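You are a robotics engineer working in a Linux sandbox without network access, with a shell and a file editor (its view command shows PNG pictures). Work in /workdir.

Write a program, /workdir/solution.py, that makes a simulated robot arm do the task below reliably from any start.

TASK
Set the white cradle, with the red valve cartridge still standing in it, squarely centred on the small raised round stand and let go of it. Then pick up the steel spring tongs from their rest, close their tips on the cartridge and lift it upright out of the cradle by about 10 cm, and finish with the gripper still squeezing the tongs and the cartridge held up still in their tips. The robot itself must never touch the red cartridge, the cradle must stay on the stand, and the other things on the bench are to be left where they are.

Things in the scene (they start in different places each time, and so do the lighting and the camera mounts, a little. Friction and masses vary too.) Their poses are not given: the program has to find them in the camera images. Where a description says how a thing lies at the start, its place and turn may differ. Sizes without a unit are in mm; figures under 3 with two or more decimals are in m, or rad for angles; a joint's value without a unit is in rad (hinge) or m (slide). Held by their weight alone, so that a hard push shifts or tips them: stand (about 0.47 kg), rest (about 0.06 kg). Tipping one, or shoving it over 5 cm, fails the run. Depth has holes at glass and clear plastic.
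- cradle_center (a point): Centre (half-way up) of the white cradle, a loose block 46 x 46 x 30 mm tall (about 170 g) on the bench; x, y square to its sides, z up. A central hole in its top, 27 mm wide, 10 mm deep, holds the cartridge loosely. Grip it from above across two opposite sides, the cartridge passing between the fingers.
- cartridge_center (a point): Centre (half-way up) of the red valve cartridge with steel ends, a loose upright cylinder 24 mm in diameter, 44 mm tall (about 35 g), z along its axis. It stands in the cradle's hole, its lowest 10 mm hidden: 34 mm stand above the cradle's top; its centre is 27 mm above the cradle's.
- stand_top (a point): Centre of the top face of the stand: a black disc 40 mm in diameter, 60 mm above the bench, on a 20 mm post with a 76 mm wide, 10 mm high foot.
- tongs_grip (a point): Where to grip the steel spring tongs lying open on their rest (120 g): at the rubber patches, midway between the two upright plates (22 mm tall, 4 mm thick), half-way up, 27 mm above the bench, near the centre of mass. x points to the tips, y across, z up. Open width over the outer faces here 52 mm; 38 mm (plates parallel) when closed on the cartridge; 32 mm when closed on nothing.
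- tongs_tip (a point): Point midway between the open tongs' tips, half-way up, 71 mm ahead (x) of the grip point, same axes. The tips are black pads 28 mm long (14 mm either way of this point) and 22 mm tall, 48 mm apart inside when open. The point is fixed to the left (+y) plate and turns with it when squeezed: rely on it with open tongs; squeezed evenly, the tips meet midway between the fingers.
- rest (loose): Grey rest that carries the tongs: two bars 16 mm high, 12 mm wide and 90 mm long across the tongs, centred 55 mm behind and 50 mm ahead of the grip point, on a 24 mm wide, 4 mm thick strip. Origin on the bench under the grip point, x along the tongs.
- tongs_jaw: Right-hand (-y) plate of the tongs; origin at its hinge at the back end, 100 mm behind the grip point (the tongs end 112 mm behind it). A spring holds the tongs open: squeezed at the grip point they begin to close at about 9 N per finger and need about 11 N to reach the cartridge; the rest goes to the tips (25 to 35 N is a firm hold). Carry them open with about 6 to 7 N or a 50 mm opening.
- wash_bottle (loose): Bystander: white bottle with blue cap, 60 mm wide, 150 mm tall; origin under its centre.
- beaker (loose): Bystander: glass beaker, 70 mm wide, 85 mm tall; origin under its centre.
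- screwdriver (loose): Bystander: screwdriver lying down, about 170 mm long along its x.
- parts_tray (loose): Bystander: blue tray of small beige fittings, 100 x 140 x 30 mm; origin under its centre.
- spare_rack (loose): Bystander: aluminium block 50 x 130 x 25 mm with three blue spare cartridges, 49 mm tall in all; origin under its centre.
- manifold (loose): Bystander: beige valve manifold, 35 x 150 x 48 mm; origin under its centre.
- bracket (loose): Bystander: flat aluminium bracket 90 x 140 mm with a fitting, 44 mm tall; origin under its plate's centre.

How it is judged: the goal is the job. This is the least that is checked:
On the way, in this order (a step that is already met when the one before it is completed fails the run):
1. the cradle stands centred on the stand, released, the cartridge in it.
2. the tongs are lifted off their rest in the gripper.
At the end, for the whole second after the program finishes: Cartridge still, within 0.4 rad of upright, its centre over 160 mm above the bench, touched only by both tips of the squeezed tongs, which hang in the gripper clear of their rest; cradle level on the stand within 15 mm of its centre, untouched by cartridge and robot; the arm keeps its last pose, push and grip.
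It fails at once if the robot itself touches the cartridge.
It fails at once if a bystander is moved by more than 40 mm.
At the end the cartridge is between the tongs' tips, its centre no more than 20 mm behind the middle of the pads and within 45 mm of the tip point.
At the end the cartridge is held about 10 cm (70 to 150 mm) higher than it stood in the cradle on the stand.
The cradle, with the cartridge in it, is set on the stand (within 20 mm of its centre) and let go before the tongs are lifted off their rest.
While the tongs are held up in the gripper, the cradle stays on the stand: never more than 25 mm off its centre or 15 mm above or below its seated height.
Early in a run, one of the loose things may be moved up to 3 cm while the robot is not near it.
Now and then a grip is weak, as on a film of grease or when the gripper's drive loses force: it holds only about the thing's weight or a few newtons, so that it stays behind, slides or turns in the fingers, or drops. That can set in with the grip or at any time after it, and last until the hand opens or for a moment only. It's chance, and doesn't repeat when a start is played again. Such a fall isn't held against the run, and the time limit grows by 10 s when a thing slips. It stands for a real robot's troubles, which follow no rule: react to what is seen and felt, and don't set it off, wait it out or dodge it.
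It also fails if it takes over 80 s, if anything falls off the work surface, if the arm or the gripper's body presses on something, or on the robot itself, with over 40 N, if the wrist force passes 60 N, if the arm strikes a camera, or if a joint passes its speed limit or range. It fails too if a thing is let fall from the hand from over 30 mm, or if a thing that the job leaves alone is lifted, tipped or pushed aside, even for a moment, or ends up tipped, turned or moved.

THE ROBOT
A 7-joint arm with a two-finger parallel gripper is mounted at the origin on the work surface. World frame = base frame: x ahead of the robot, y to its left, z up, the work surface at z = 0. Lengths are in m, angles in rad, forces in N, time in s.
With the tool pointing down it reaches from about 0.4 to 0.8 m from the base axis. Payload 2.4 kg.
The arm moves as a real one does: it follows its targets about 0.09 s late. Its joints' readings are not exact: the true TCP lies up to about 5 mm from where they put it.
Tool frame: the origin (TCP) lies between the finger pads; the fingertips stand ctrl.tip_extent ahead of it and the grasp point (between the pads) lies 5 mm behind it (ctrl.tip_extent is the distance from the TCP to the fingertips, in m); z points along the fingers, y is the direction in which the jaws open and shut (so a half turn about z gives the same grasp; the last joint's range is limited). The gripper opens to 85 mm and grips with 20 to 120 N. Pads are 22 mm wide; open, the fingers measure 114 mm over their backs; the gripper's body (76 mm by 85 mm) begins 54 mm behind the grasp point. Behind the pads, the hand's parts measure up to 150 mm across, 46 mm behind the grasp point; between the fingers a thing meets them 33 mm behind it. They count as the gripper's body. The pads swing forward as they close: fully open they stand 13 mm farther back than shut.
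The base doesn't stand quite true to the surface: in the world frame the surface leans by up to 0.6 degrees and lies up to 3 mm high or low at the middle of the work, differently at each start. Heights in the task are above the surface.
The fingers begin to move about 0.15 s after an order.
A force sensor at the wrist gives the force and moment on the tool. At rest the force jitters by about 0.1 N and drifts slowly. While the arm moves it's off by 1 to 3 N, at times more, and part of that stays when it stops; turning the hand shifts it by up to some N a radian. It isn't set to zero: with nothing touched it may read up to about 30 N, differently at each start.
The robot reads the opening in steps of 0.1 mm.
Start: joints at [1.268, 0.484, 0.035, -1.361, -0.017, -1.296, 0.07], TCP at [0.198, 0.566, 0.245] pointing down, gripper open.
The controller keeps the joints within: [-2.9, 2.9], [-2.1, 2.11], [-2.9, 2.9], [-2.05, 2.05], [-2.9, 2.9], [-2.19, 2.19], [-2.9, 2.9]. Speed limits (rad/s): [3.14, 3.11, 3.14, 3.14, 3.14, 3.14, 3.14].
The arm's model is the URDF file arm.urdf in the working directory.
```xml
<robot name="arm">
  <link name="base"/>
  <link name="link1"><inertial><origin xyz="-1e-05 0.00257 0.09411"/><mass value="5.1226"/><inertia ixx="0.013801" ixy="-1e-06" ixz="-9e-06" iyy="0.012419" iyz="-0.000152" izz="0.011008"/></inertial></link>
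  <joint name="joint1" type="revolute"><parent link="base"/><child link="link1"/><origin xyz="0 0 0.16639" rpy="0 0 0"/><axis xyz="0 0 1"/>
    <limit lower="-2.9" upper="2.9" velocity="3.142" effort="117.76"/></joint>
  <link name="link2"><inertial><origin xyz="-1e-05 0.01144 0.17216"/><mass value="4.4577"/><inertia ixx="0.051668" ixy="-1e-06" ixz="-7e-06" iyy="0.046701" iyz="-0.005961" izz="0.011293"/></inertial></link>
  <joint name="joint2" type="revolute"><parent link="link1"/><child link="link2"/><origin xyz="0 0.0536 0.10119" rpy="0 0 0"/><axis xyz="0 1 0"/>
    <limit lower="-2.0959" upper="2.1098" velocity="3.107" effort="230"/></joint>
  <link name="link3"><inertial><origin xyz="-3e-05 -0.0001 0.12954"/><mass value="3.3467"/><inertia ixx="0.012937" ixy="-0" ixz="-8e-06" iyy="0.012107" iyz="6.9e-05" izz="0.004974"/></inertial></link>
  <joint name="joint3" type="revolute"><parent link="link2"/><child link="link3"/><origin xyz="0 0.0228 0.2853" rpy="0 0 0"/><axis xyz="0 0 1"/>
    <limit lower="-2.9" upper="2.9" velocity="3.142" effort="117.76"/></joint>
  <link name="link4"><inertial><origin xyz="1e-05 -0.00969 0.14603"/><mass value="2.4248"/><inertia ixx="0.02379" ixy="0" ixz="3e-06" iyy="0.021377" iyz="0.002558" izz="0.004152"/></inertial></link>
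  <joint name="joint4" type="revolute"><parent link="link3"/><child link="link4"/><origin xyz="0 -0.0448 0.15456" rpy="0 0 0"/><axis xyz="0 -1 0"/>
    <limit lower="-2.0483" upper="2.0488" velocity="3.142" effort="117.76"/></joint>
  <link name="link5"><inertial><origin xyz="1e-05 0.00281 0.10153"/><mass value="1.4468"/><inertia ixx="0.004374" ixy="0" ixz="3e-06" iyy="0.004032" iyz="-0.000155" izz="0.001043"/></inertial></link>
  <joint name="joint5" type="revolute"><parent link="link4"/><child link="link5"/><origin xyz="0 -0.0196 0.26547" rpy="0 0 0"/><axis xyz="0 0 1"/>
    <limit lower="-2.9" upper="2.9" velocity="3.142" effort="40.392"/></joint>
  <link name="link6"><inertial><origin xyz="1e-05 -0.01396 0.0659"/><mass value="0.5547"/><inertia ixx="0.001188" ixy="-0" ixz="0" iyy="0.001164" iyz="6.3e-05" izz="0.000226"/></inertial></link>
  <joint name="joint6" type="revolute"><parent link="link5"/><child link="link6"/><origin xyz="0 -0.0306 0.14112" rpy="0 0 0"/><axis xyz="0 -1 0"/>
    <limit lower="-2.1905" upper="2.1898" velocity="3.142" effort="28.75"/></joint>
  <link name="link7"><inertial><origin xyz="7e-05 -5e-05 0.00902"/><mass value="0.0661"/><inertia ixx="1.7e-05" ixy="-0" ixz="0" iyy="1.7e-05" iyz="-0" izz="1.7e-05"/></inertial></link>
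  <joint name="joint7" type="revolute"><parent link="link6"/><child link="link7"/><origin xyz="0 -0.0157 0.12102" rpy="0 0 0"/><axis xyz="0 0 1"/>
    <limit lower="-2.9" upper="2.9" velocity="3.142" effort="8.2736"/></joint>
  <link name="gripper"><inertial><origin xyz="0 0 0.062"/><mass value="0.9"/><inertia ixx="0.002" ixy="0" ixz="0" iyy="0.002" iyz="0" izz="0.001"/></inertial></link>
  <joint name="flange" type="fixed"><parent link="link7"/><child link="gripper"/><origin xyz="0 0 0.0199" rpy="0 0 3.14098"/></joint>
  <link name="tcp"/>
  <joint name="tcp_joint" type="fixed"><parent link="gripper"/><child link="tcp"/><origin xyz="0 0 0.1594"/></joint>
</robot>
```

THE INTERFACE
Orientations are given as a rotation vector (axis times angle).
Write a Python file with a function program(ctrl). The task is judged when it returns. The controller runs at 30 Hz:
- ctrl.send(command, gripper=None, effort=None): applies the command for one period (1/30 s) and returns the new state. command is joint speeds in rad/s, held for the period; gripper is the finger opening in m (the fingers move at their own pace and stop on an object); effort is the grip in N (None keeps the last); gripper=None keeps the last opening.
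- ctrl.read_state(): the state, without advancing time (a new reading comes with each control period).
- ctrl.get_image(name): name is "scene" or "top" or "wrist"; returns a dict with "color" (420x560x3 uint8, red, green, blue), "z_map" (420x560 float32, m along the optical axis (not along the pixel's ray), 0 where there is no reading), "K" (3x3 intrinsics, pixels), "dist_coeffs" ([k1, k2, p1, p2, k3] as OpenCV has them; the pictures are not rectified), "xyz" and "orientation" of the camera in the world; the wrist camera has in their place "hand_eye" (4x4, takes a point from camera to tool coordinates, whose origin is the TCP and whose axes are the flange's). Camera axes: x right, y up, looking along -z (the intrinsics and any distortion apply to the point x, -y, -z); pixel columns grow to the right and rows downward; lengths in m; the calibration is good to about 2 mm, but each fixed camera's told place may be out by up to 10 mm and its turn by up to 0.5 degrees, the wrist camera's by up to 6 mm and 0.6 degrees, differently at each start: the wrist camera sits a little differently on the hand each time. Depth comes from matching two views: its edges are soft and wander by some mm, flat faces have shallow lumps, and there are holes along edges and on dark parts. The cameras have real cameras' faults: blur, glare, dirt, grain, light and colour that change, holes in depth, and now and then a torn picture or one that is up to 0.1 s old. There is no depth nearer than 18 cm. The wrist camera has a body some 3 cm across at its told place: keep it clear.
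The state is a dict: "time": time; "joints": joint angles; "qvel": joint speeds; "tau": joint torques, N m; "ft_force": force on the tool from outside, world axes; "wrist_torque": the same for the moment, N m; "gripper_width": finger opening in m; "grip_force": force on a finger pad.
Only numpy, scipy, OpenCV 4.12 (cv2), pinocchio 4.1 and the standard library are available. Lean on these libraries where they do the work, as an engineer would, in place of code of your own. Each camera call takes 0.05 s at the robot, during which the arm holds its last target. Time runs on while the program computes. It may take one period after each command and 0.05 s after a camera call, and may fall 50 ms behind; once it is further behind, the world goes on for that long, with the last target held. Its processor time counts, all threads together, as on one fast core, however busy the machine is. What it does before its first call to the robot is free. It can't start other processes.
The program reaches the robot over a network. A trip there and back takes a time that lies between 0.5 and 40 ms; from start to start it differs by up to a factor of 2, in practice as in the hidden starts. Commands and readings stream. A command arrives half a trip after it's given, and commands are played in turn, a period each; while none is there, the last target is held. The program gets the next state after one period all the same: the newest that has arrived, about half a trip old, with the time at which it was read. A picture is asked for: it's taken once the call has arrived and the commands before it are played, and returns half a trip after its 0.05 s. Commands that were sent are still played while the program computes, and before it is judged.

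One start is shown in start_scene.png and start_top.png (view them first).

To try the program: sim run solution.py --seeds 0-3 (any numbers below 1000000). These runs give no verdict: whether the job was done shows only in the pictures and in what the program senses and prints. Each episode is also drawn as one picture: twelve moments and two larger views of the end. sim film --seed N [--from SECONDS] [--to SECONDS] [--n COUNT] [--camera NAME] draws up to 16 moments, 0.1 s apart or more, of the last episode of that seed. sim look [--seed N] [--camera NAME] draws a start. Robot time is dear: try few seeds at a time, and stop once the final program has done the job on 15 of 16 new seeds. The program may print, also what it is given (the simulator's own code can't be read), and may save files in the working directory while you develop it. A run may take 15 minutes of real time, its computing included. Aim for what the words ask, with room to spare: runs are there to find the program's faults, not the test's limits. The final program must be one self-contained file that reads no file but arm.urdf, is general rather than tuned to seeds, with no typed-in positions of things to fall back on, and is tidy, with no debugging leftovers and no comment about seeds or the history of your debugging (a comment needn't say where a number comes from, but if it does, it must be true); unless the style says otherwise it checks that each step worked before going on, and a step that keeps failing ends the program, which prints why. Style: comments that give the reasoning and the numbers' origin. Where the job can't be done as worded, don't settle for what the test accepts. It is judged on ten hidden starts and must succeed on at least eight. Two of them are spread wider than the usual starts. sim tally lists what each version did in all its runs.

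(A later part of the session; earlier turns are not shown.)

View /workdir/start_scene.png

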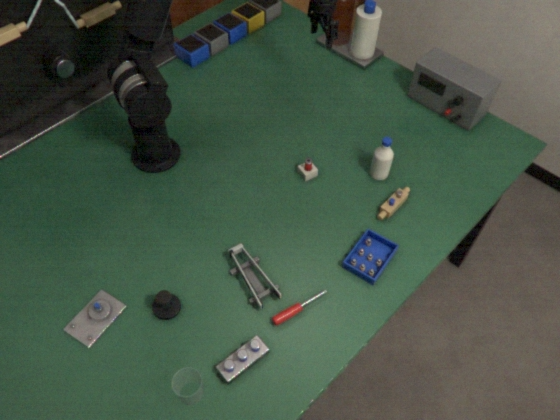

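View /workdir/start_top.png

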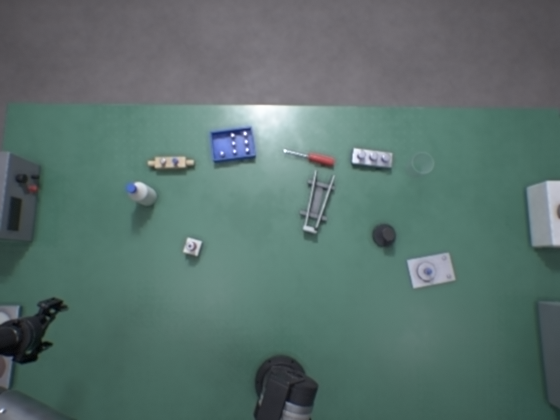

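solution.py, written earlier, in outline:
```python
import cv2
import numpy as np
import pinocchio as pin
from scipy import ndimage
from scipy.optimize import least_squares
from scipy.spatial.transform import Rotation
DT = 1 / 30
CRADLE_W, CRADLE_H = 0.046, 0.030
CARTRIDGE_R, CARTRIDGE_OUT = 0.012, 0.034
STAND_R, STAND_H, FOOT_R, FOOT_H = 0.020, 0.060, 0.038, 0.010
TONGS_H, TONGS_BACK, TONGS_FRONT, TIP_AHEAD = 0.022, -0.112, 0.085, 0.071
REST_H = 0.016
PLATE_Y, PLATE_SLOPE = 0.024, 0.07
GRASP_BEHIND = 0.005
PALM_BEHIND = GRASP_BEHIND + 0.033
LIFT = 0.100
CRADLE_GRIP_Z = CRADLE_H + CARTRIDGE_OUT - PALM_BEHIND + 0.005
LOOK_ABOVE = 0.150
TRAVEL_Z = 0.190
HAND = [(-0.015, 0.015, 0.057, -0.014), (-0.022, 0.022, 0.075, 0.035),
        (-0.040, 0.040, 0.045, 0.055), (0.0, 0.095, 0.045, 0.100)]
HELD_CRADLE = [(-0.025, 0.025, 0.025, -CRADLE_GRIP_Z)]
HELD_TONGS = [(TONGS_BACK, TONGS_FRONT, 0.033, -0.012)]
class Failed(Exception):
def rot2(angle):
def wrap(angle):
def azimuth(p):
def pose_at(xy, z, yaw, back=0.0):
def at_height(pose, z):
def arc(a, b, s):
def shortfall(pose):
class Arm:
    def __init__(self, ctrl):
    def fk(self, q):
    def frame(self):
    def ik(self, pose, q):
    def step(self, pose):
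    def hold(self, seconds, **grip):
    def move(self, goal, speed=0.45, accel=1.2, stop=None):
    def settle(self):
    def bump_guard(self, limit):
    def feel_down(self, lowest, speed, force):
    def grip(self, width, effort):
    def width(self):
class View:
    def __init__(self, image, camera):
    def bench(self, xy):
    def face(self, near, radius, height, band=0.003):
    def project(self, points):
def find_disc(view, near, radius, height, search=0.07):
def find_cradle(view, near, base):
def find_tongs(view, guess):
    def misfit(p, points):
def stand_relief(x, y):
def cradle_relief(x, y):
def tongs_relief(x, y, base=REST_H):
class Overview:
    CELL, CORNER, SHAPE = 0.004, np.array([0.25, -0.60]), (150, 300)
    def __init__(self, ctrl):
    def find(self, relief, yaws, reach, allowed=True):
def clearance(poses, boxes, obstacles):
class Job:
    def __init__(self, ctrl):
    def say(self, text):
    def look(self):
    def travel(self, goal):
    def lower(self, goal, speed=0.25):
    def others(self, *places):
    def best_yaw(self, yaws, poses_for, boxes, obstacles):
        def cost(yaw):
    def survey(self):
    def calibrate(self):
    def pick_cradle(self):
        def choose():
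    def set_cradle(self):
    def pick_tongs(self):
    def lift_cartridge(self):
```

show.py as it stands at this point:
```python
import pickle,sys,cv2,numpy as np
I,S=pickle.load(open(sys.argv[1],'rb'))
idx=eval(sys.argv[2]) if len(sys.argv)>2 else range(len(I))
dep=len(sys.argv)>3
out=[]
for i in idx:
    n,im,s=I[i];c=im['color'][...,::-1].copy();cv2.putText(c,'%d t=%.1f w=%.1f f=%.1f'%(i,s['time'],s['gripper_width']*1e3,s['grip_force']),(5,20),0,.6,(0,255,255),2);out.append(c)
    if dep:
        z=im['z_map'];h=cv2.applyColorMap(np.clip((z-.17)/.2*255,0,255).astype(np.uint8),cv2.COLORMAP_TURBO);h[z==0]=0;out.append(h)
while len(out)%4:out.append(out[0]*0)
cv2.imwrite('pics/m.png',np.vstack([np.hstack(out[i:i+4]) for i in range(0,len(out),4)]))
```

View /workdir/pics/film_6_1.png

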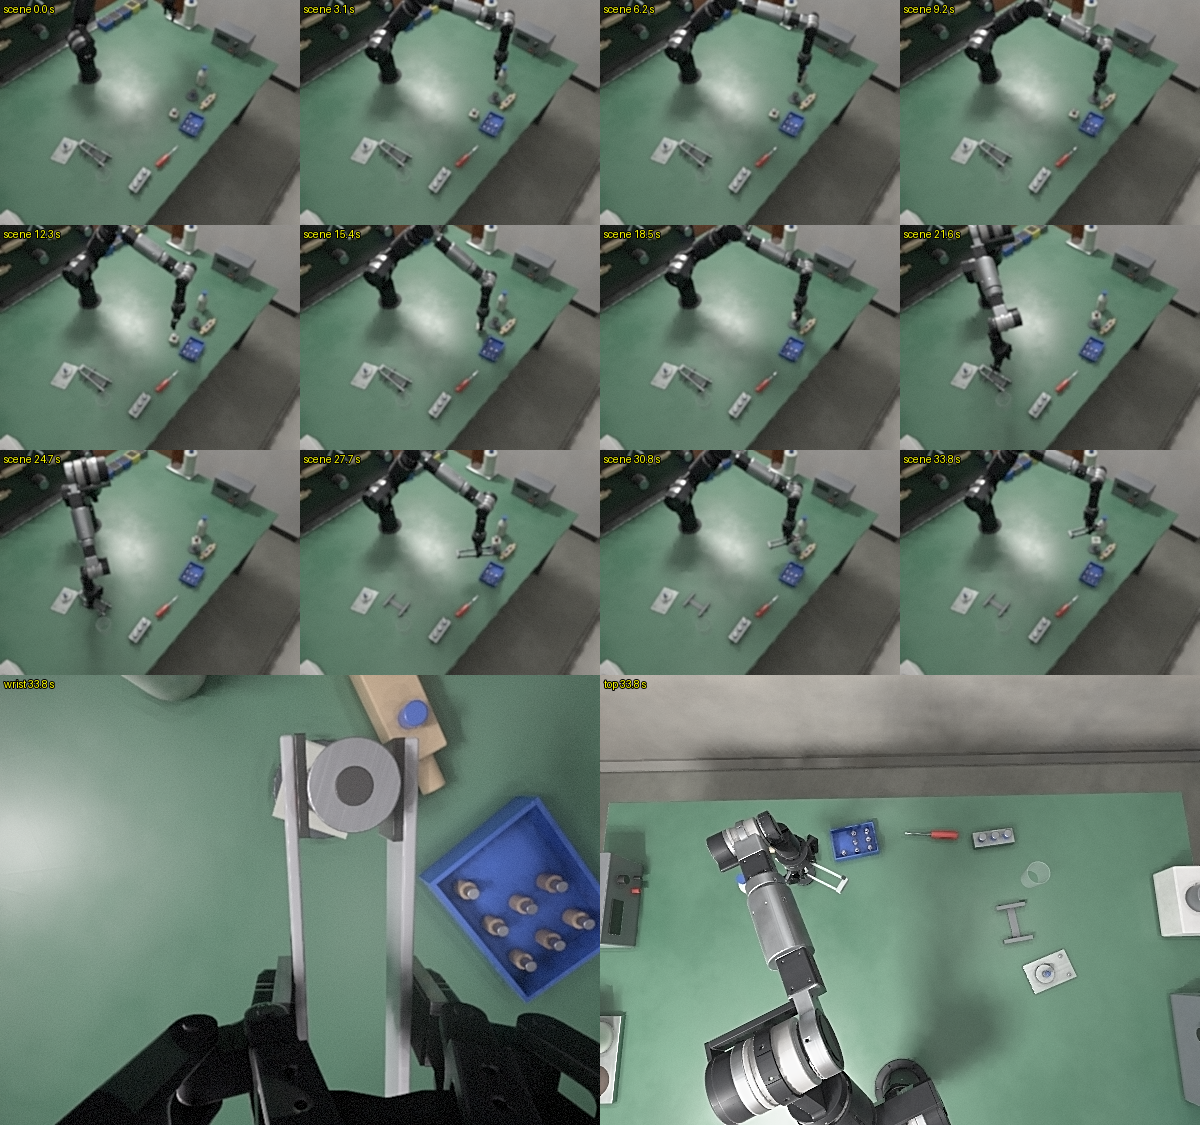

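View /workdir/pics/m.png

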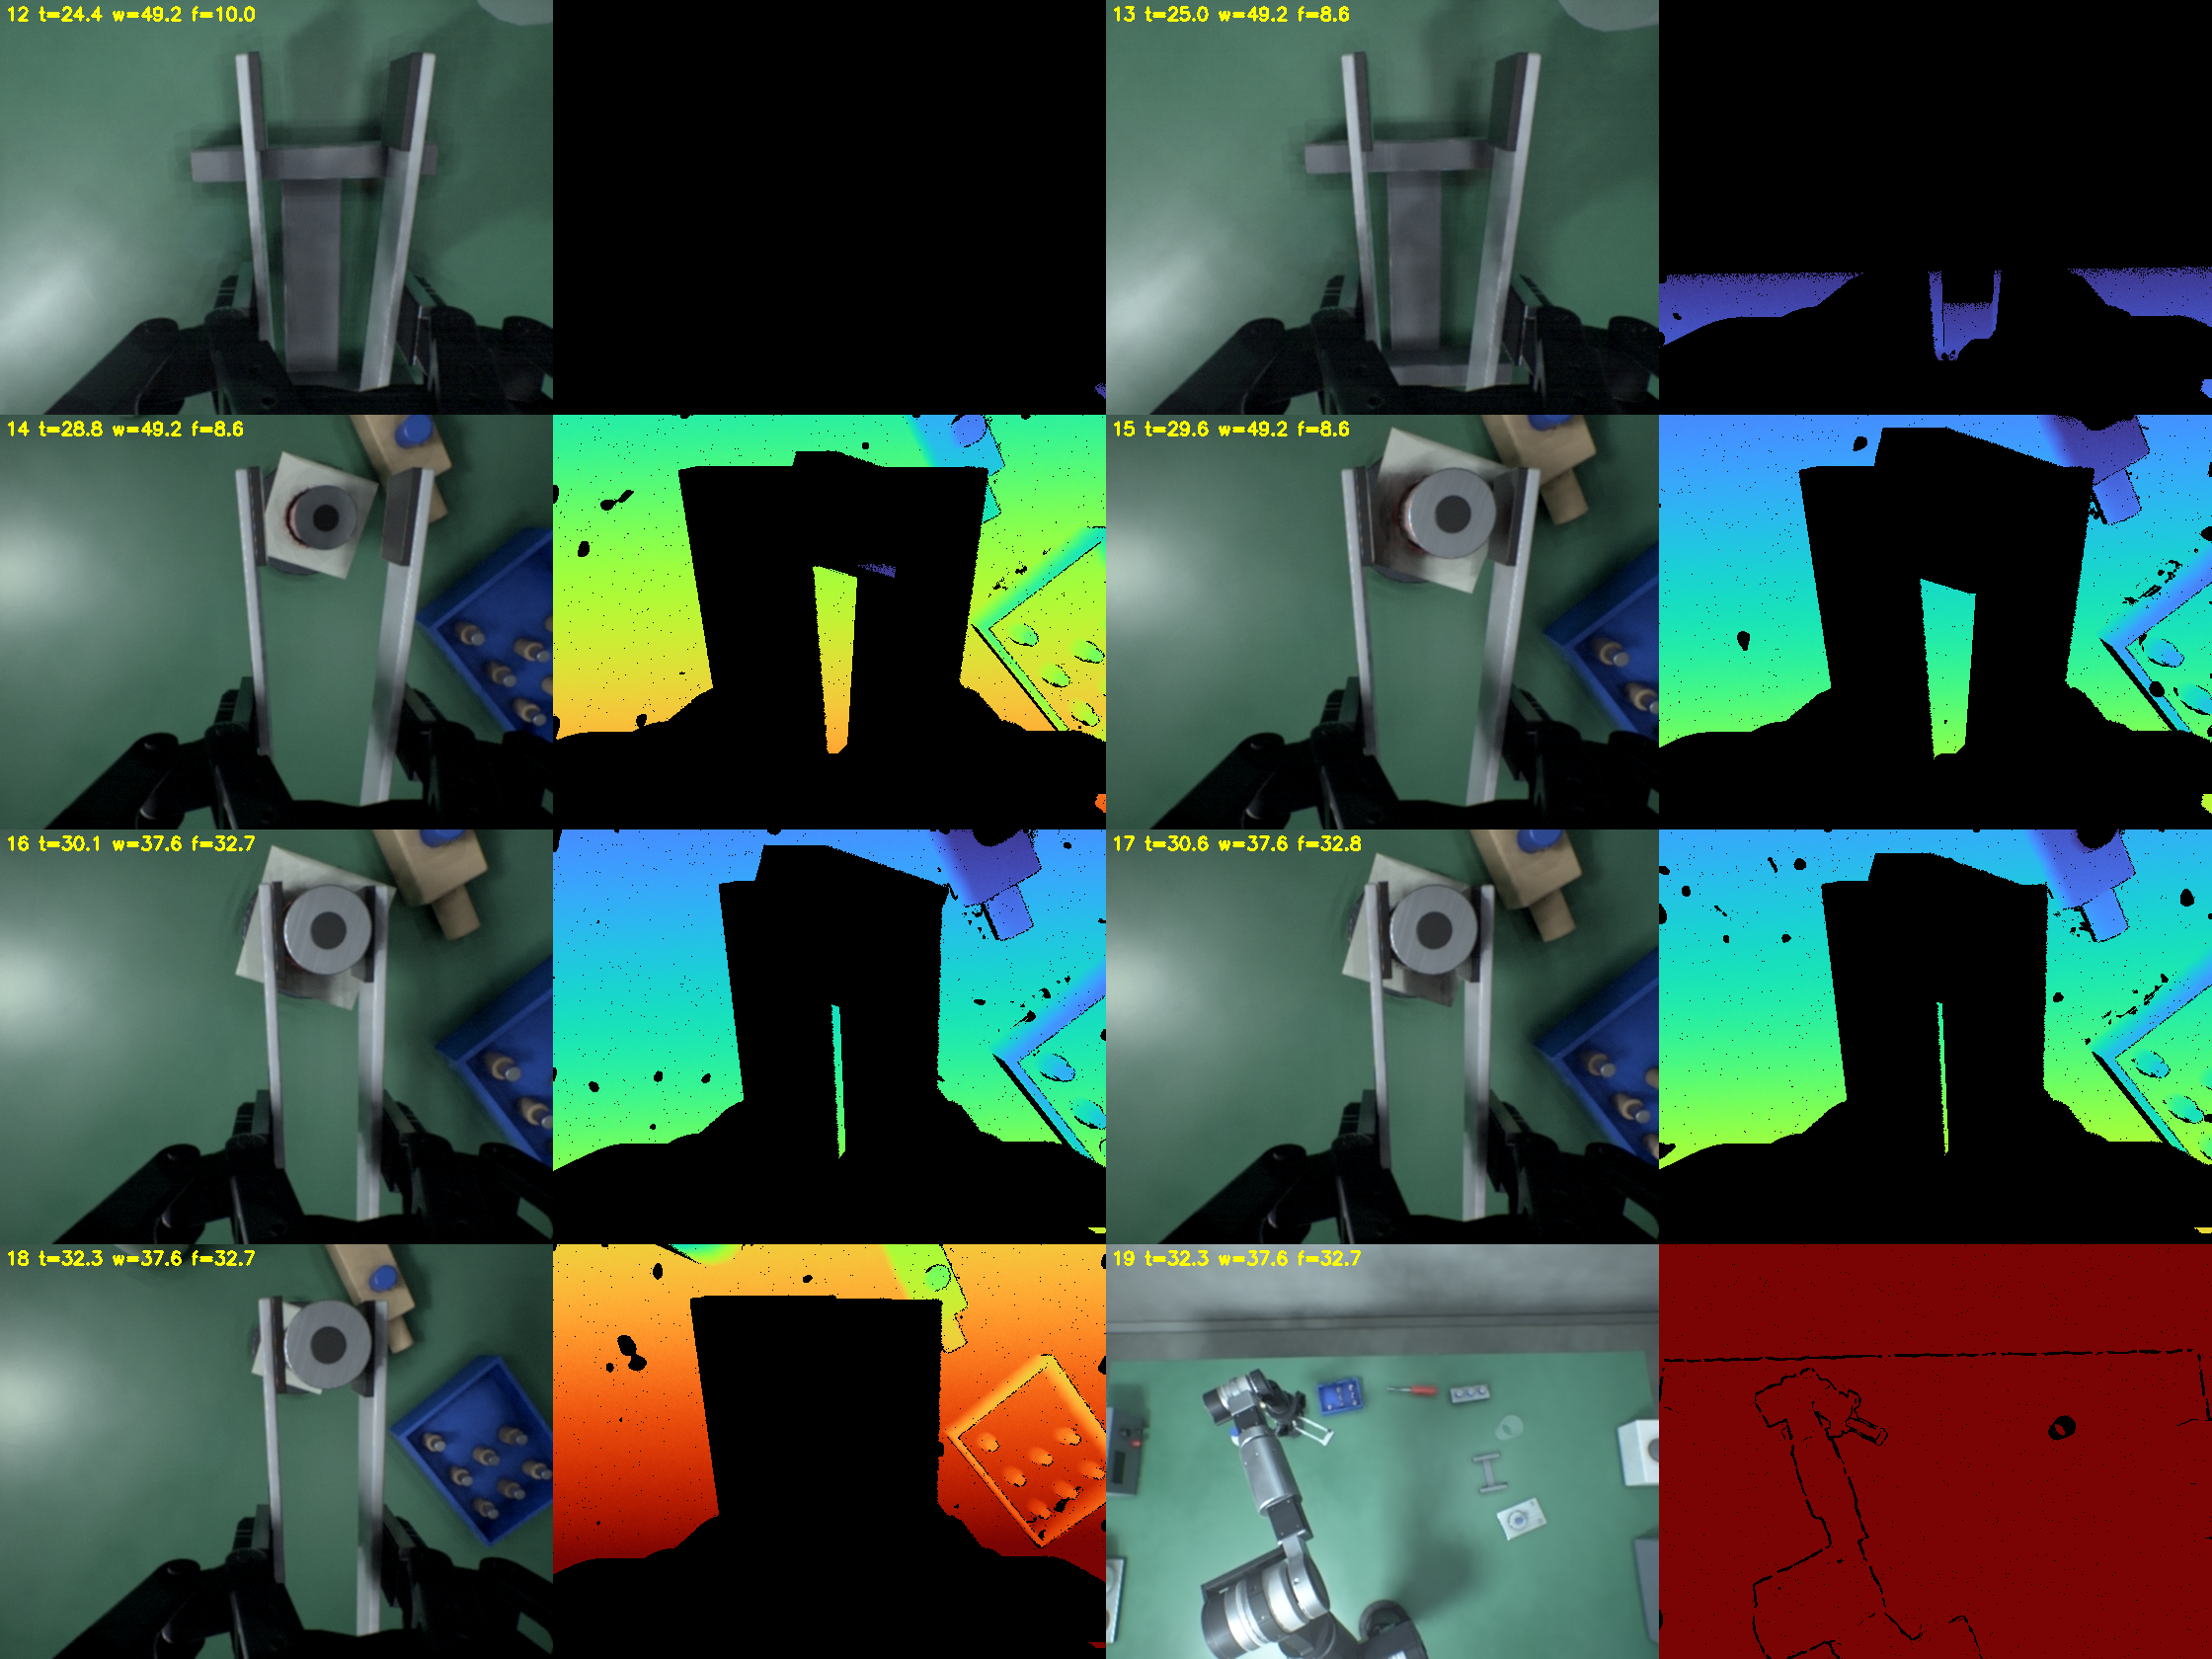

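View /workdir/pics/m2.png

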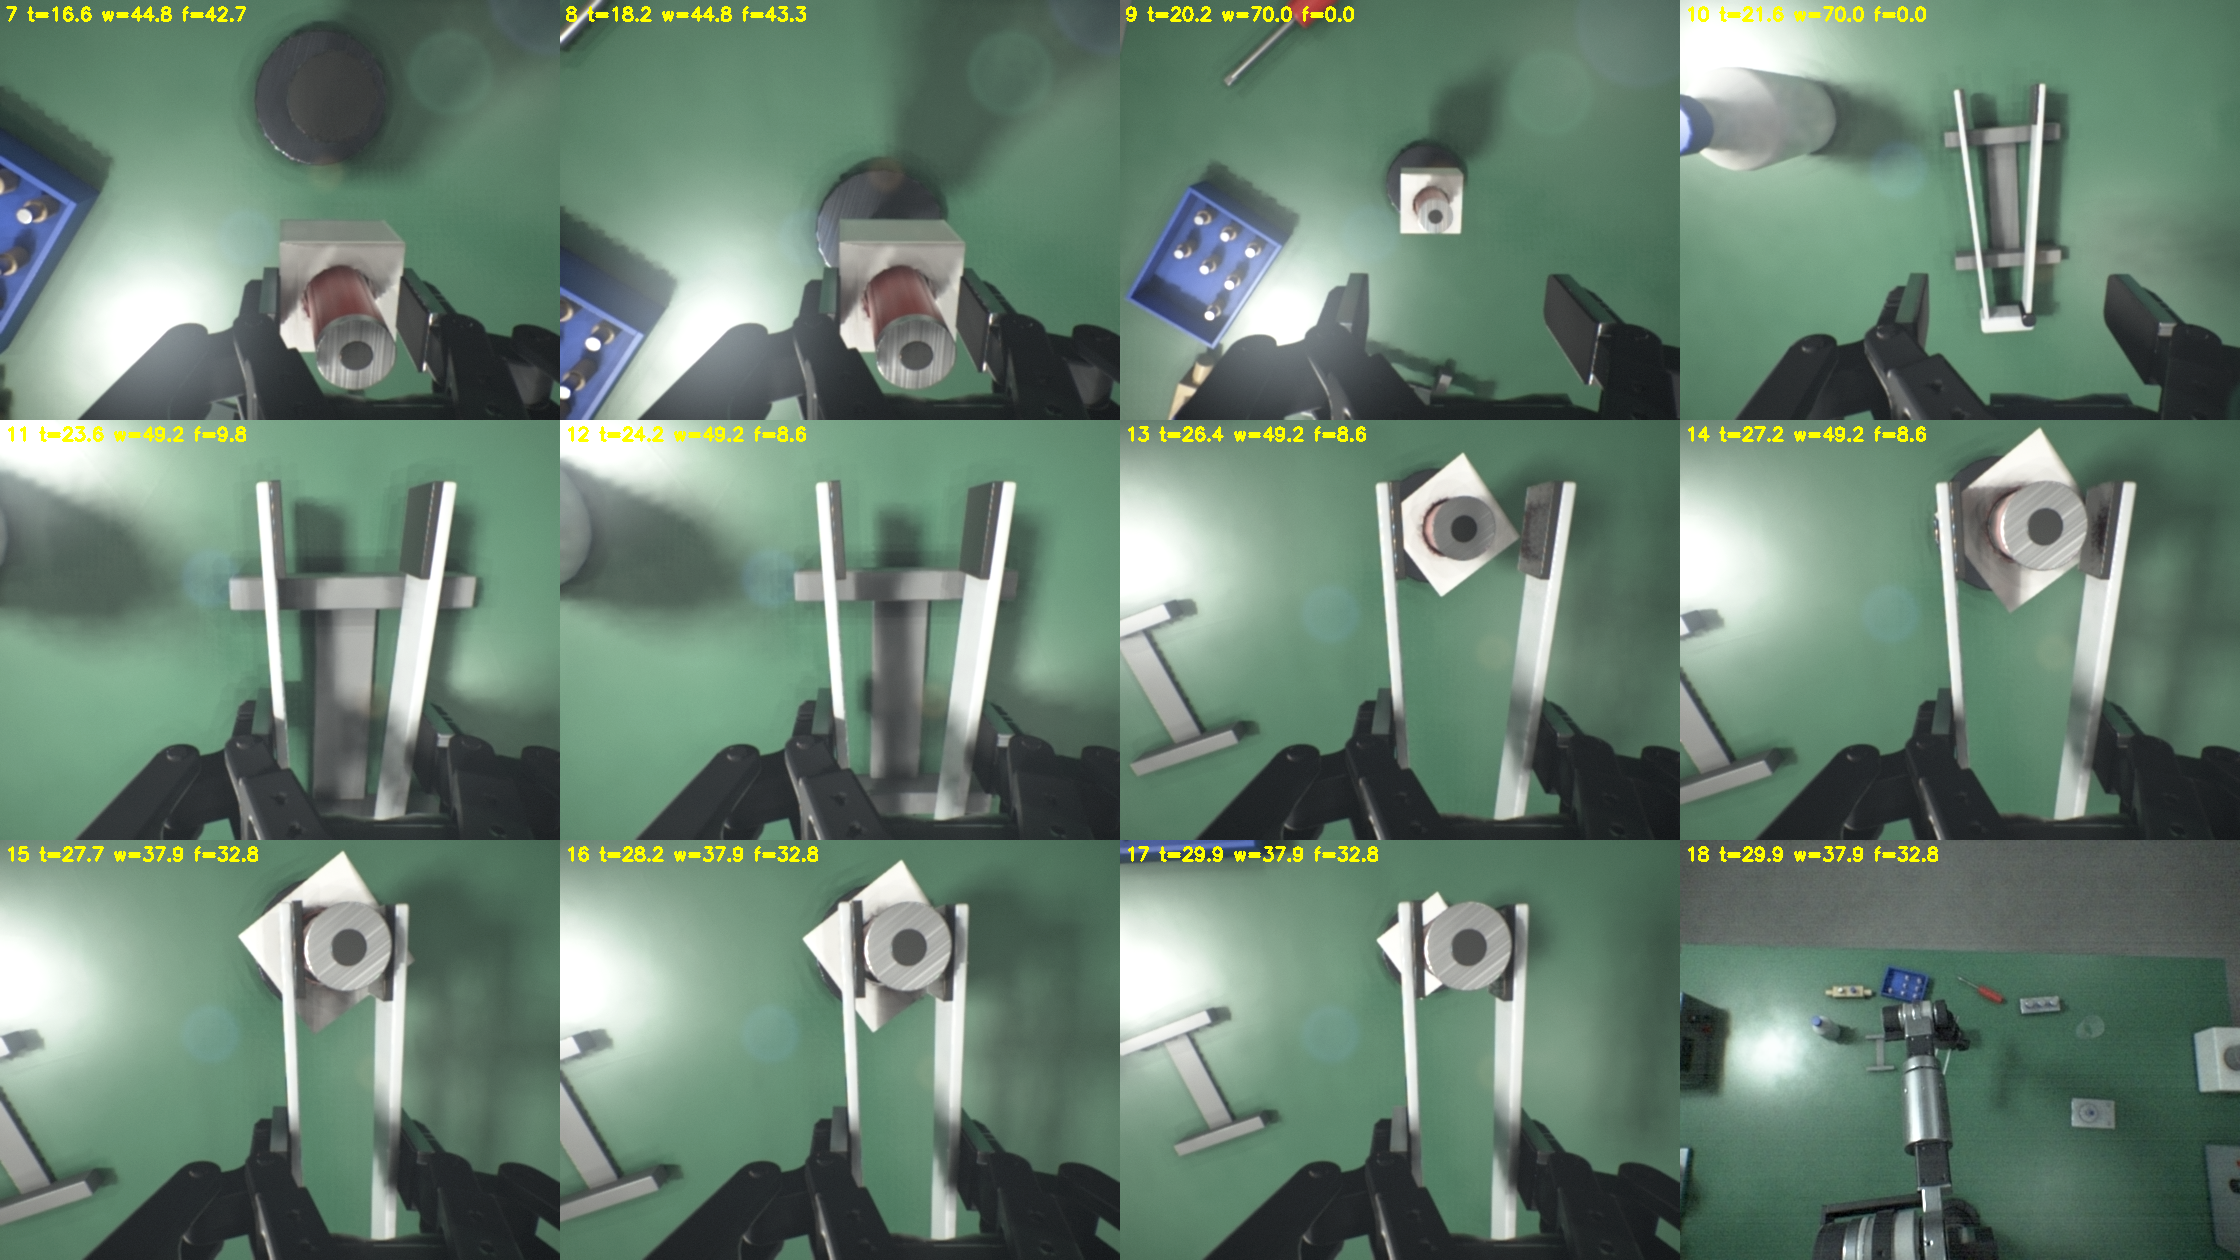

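```bash
cd /workdir; cat > t4.py <<'E'
from solution import *
import pickle,time
def edges(im):
    c=cv2.GaussianBlur(np.sqrt(im['color'].astype(np.float32)),(0,0),1.2)
    g=np.hypot(cv2.Sobel(c,-1,1,0),cv2.Sobel(c,-1,0,1)).max(2)
    return cv2.copyMakeBorder(np.sqrt(g),60,60,60,60,cv2.BORDER_CONSTANT)
def mark(a,b,pt,half,shift):
    m=a['hand_eye'].copy();m[:3,3]+=shift
    l=(np.array(pt)-m[:3,3])@m[:3,:3]*[1,-1,-1];uv=(a['K']@l/l[2])[:2];u,v=np.rint(uv).astype(int)+60;w,h=np.rint(np.array(half)*a['K'][0,0]/l[2]).astype(int)
    p=edges(a)[v-h:v+h+1,u-w:u+w+1];win=edges(b)[max(v-h-40,0):v+h+41,u-w-40:u+w+41];res=[]
    for d in np.arange(-.006,.031,.0015):
        s=l[2]/(l[2]+d);t=cv2.resize(p,None,fx=s,fy=s);_,sc,_,loc=cv2.minMaxLoc(cv2.matchTemplate(win,t,cv2.TM_CCOEFF_NORMED))
        res.append((sc,d*1e3,*(np.array(loc)+(np.array(t.shape[::-1])-win.shape[::-1])/2)))
    out.append(cv2.resize(np.clip(p*100,0,255).astype(np.uint8),(240,150)))
    return np.round(max(res),2)
out=[]
for f,o,sh in(('data/r_94815.pkl',1,[.003,.0024,.0007]),('data/r_14399.pkl',0,[.0052,-.0031,-.0021])):
    I,S=pickle.load(open(f,'rb'));im=lambda i:I[i+o][1]
    for r,js,pt,half in((5,(6,7,8,9),(0,0,-.033),(.013,.013)),(11,(12,13,14,15,10),(.068,0,-.016),(.034,.021)),(15,(16,17,14,13),(.071,0,-.021),(.019,.015))):
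        for j in js:t=time.time();print(r,j,mark(im(r),im(j),pt,half,sh),round(time.time()-t,3))
    t=np.array([s['time'] for s,k in S]);F=np.array([s['ft_force'] for s,k in S]);F-=F[0]
    for i in np.where(abs(F[:,2])>3)[0]:print(round(t[i],2),F[i].round(1),end='; ')
    print()
cv2.imwrite('pics/m.png',np.hstack([out[i] for i in(0,4,9,13,17,22)]))
E
python t4.py
```

View /workdir/pics/m.png

```text
5 6 [ 0.99 -0.    0.    0.  ] 0.071
5 7 [ 0.93 -0.    0.    0.  ] 0.053
5 8 [ 0.93 -0.    0.    0.  ] 0.047
5 9 [0.6 4.5 0.  1. ] 0.048
11 12 [ 0.81 -0.    0.   -5.  ] 0.079
11 13 [ 0.42 -0.    0.    0.  ] 0.08
11 14 [ 0.49 -0.    0.   -2.  ] 0.084
11 15 [  0.21  30.    -3.   -56.  ] 0.083
11 10 [ 0.25 30.   53.   26.  ] 0.089
15 16 [ 0.87 -0.    0.    0.  ] 0.066
15 17 [ 0.76 -0.    0.    0.  ] 0.064
15 14 [ 0.49 -1.5  18.   -1.  ] 0.066
15 13 [ 0.4 30.  -5.   1. ] 0.067
0.75 [-0.3  1.7 -3.3]; 1.15 [-1.8 -0.6 -3.3]; 3.95 [-6.4 -0.8 -3.6]; 9.22 [-3.7 -0.7  6.8]; 9.25 [-4.  -0.8  8.1]; 9.28 [-4.1 -0.7  7.6]; 9.32 [-4.3 -0.7  7.2]; 9.35 [-4.1 -1.   7. ]; 12.52 [-4.3 -0.1  3. ]; 13.88 [-4.  -0.2  6.9]; 13.92 [-4.   0.4  5.4]; 13.95 [-3.8 -0.   4.6]; 13.98 [-3.7  0.1  4.4]; 14.08 [-3.7  0.2  4.2]; 14.12 [-3.6  0.   4. ]; 15.18 [-3.1 -2.4 -4.1]; 15.22 [-4.2 -1.9 -4.2]; 15.28 [-2.7  0.8 -3. ]; 15.32 [-2.5  0.7 -4.5]; 15.58 [-3.1  0.1 -3.2]; 15.82 [-1.6 -0.7 -4. ]; 15.85 [-1.9 -0.7 -3.3]; 15.88 [-2.  -0.9 -3.9]; 15.92 [-1.  -0.8 -4.2]; 15.95 [-1.2 -1.5 -3.2]; 16.05 [-2.2 -1.4 -3.4]; 16.08 [-2.7 -2.4 -3.4]; 16.82 [-2.9 -0.9 -3.2]; 16.85 [-1.9 -1.8 -3.4]; 17.08 [-1.5 -0.7 -3.4]; 17.22 [-0.7  0.4 -3.4]; 17.25 [-1.   0.1 -3.1]; 17.55 [-1.6 -0.5 -3.1]; 17.98 [-2.8 -0.9  4.6]; 18.08 [-3.2 -1.3  5.2]; 18.12 [-3.1 -1.4  5.2]; 18.15 [-3.2 -1.3  5. ]; 18.18 [-3.3 -1.3  5.4]; 18.22 [-3.2 -1.3  5.4]; 21.18 [-4.5 -0.  -4.5]; 21.72 [-4.  -2.4  3. ]; 24.25 [-4.4  2.9 18.7]; 24.28 [-4.   2.2 19.2]; 24.32 [-3.7  0.9  8.1]; 24.35 [-3.9  1.   8.4]; 24.38 [-3.8  1.3  7.8]; 24.42 [-3.8  1.4  8.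 ]; 24.52 [-3.9  1.5  8. ]; 24.55 [-3.7  1.3  7.9]; 24.58 [-3.7  1.3  7.7]; 24.75 [-3.1  0.7 -3.5]; 25.52 [-4.1 -0.  -3.7]; 26.62 [-3.9 -0.4 -3.5]; 27.45 [-1.3  0.8 -3.4]; 31.02 [-0.6 -1.1 -3. ]; 
5 6 [ 0.99 -0.    0.    0.  ] 0.053
5 7 [ 0.6 -0.   0.   0. ] 0.055
5 8 [ 0.62 -0.    0.    0.  ] 0.058
5 9 [ 0.38 13.5  45.   -1.  ] 0.057
11 12 [ 0.77 -0.    0.   -1.  ] 0.091
11 13 [ 0.49 -0.    0.    0.  ] 0.09
11 14 [ 0.49 -0.    0.    0.  ] 0.089
11 15 [  0.15  30.   -27.   -24.5 ] 0.094
11 10 [  0.24  30.   -61.   -21.5 ] 0.091
15 16 [ 0.91 -0.    0.    0.  ] 0.065
15 17 [ 0.82 -0.    0.    0.  ] 0.062
15 14 [ 0.39 -1.5  16.    0.  ] 0.064
15 13 [ 0.33 30.   -8.    1.  ] 0.064
0.81 [-0.4  0.5  3.2]; 0.98 [-0.8  1.   3.6]; 1.34 [ 0.7 -1.3 -3.1]; 1.41 [ 2.  -3.3 -3.1]; 1.48 [ 2.7  0.5 -3.4]; 1.54 [ 0.7  2.1 -3.4]; 8.17 [-4.1  0.2  9.3]; 8.2 [-4.3  0.8 10.3]; 8.23 [-5.   1.  10.9]; 8.27 [-5.2  1.1 10.9]; 8.3 [-5.1  1.  10.8]; 9.97 [-2.8 -1.9  3.3]; 10.0 [-4.4  0.6  3. ]; 10.07 [-3.2 -1.6  3.8]; 13.21 [-2.6  1.2  3.6]; 13.24 [-2.7  1.6  4.2]; 13.35 [-2.7  1.3  4.2]; 13.38 [-2.7  1.4  4.4]; 13.42 [-2.7  1.4  3.9]; 14.12 [-2.   1.  -3.3]; 14.22 [-3.7  0.7 -3.1]; 14.29 [-1.5  1.9 -3.3]; 15.19 [-2.   3.5 -3.4]; 18.17 [-3.   0.6  3.2]; 18.27 [-3.6  1.1  6.6]; 18.31 [-3.5  1.   6.5]; 18.34 [-3.5  0.9  6. ]; 18.38 [-3.7  0.8  6.1]; 18.41 [-3.6  1.   6.4]; 21.05 [-1.8  1.6  3.1]; 23.46 [-2.5 -2.9  3.5]; 23.49 [-2.  -0.1 17.8]; 23.52 [-1.9 -0.7  8.5]; 23.56 [-1.3 -0.9  7.8]; 23.59 [-1.2 -0.6  8.1]; 23.62 [-1.4 -0.7  7.9]; 23.73 [-1.3 -0.5  8. ]; 23.77 [-1.5 -0.6  8.1]; 23.8 [-1.2 -0.6  8. ]; 23.83 [-0.8 -0.8  3.4]; 24.61 [-1.1 -0.9 -3.5]; 24.74 [-1.3 -1.1 -3.3]; 25.34 [-2.9 -1.6 -3.4]; 26.88 [-1.6 -1.4 -3.1];
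```

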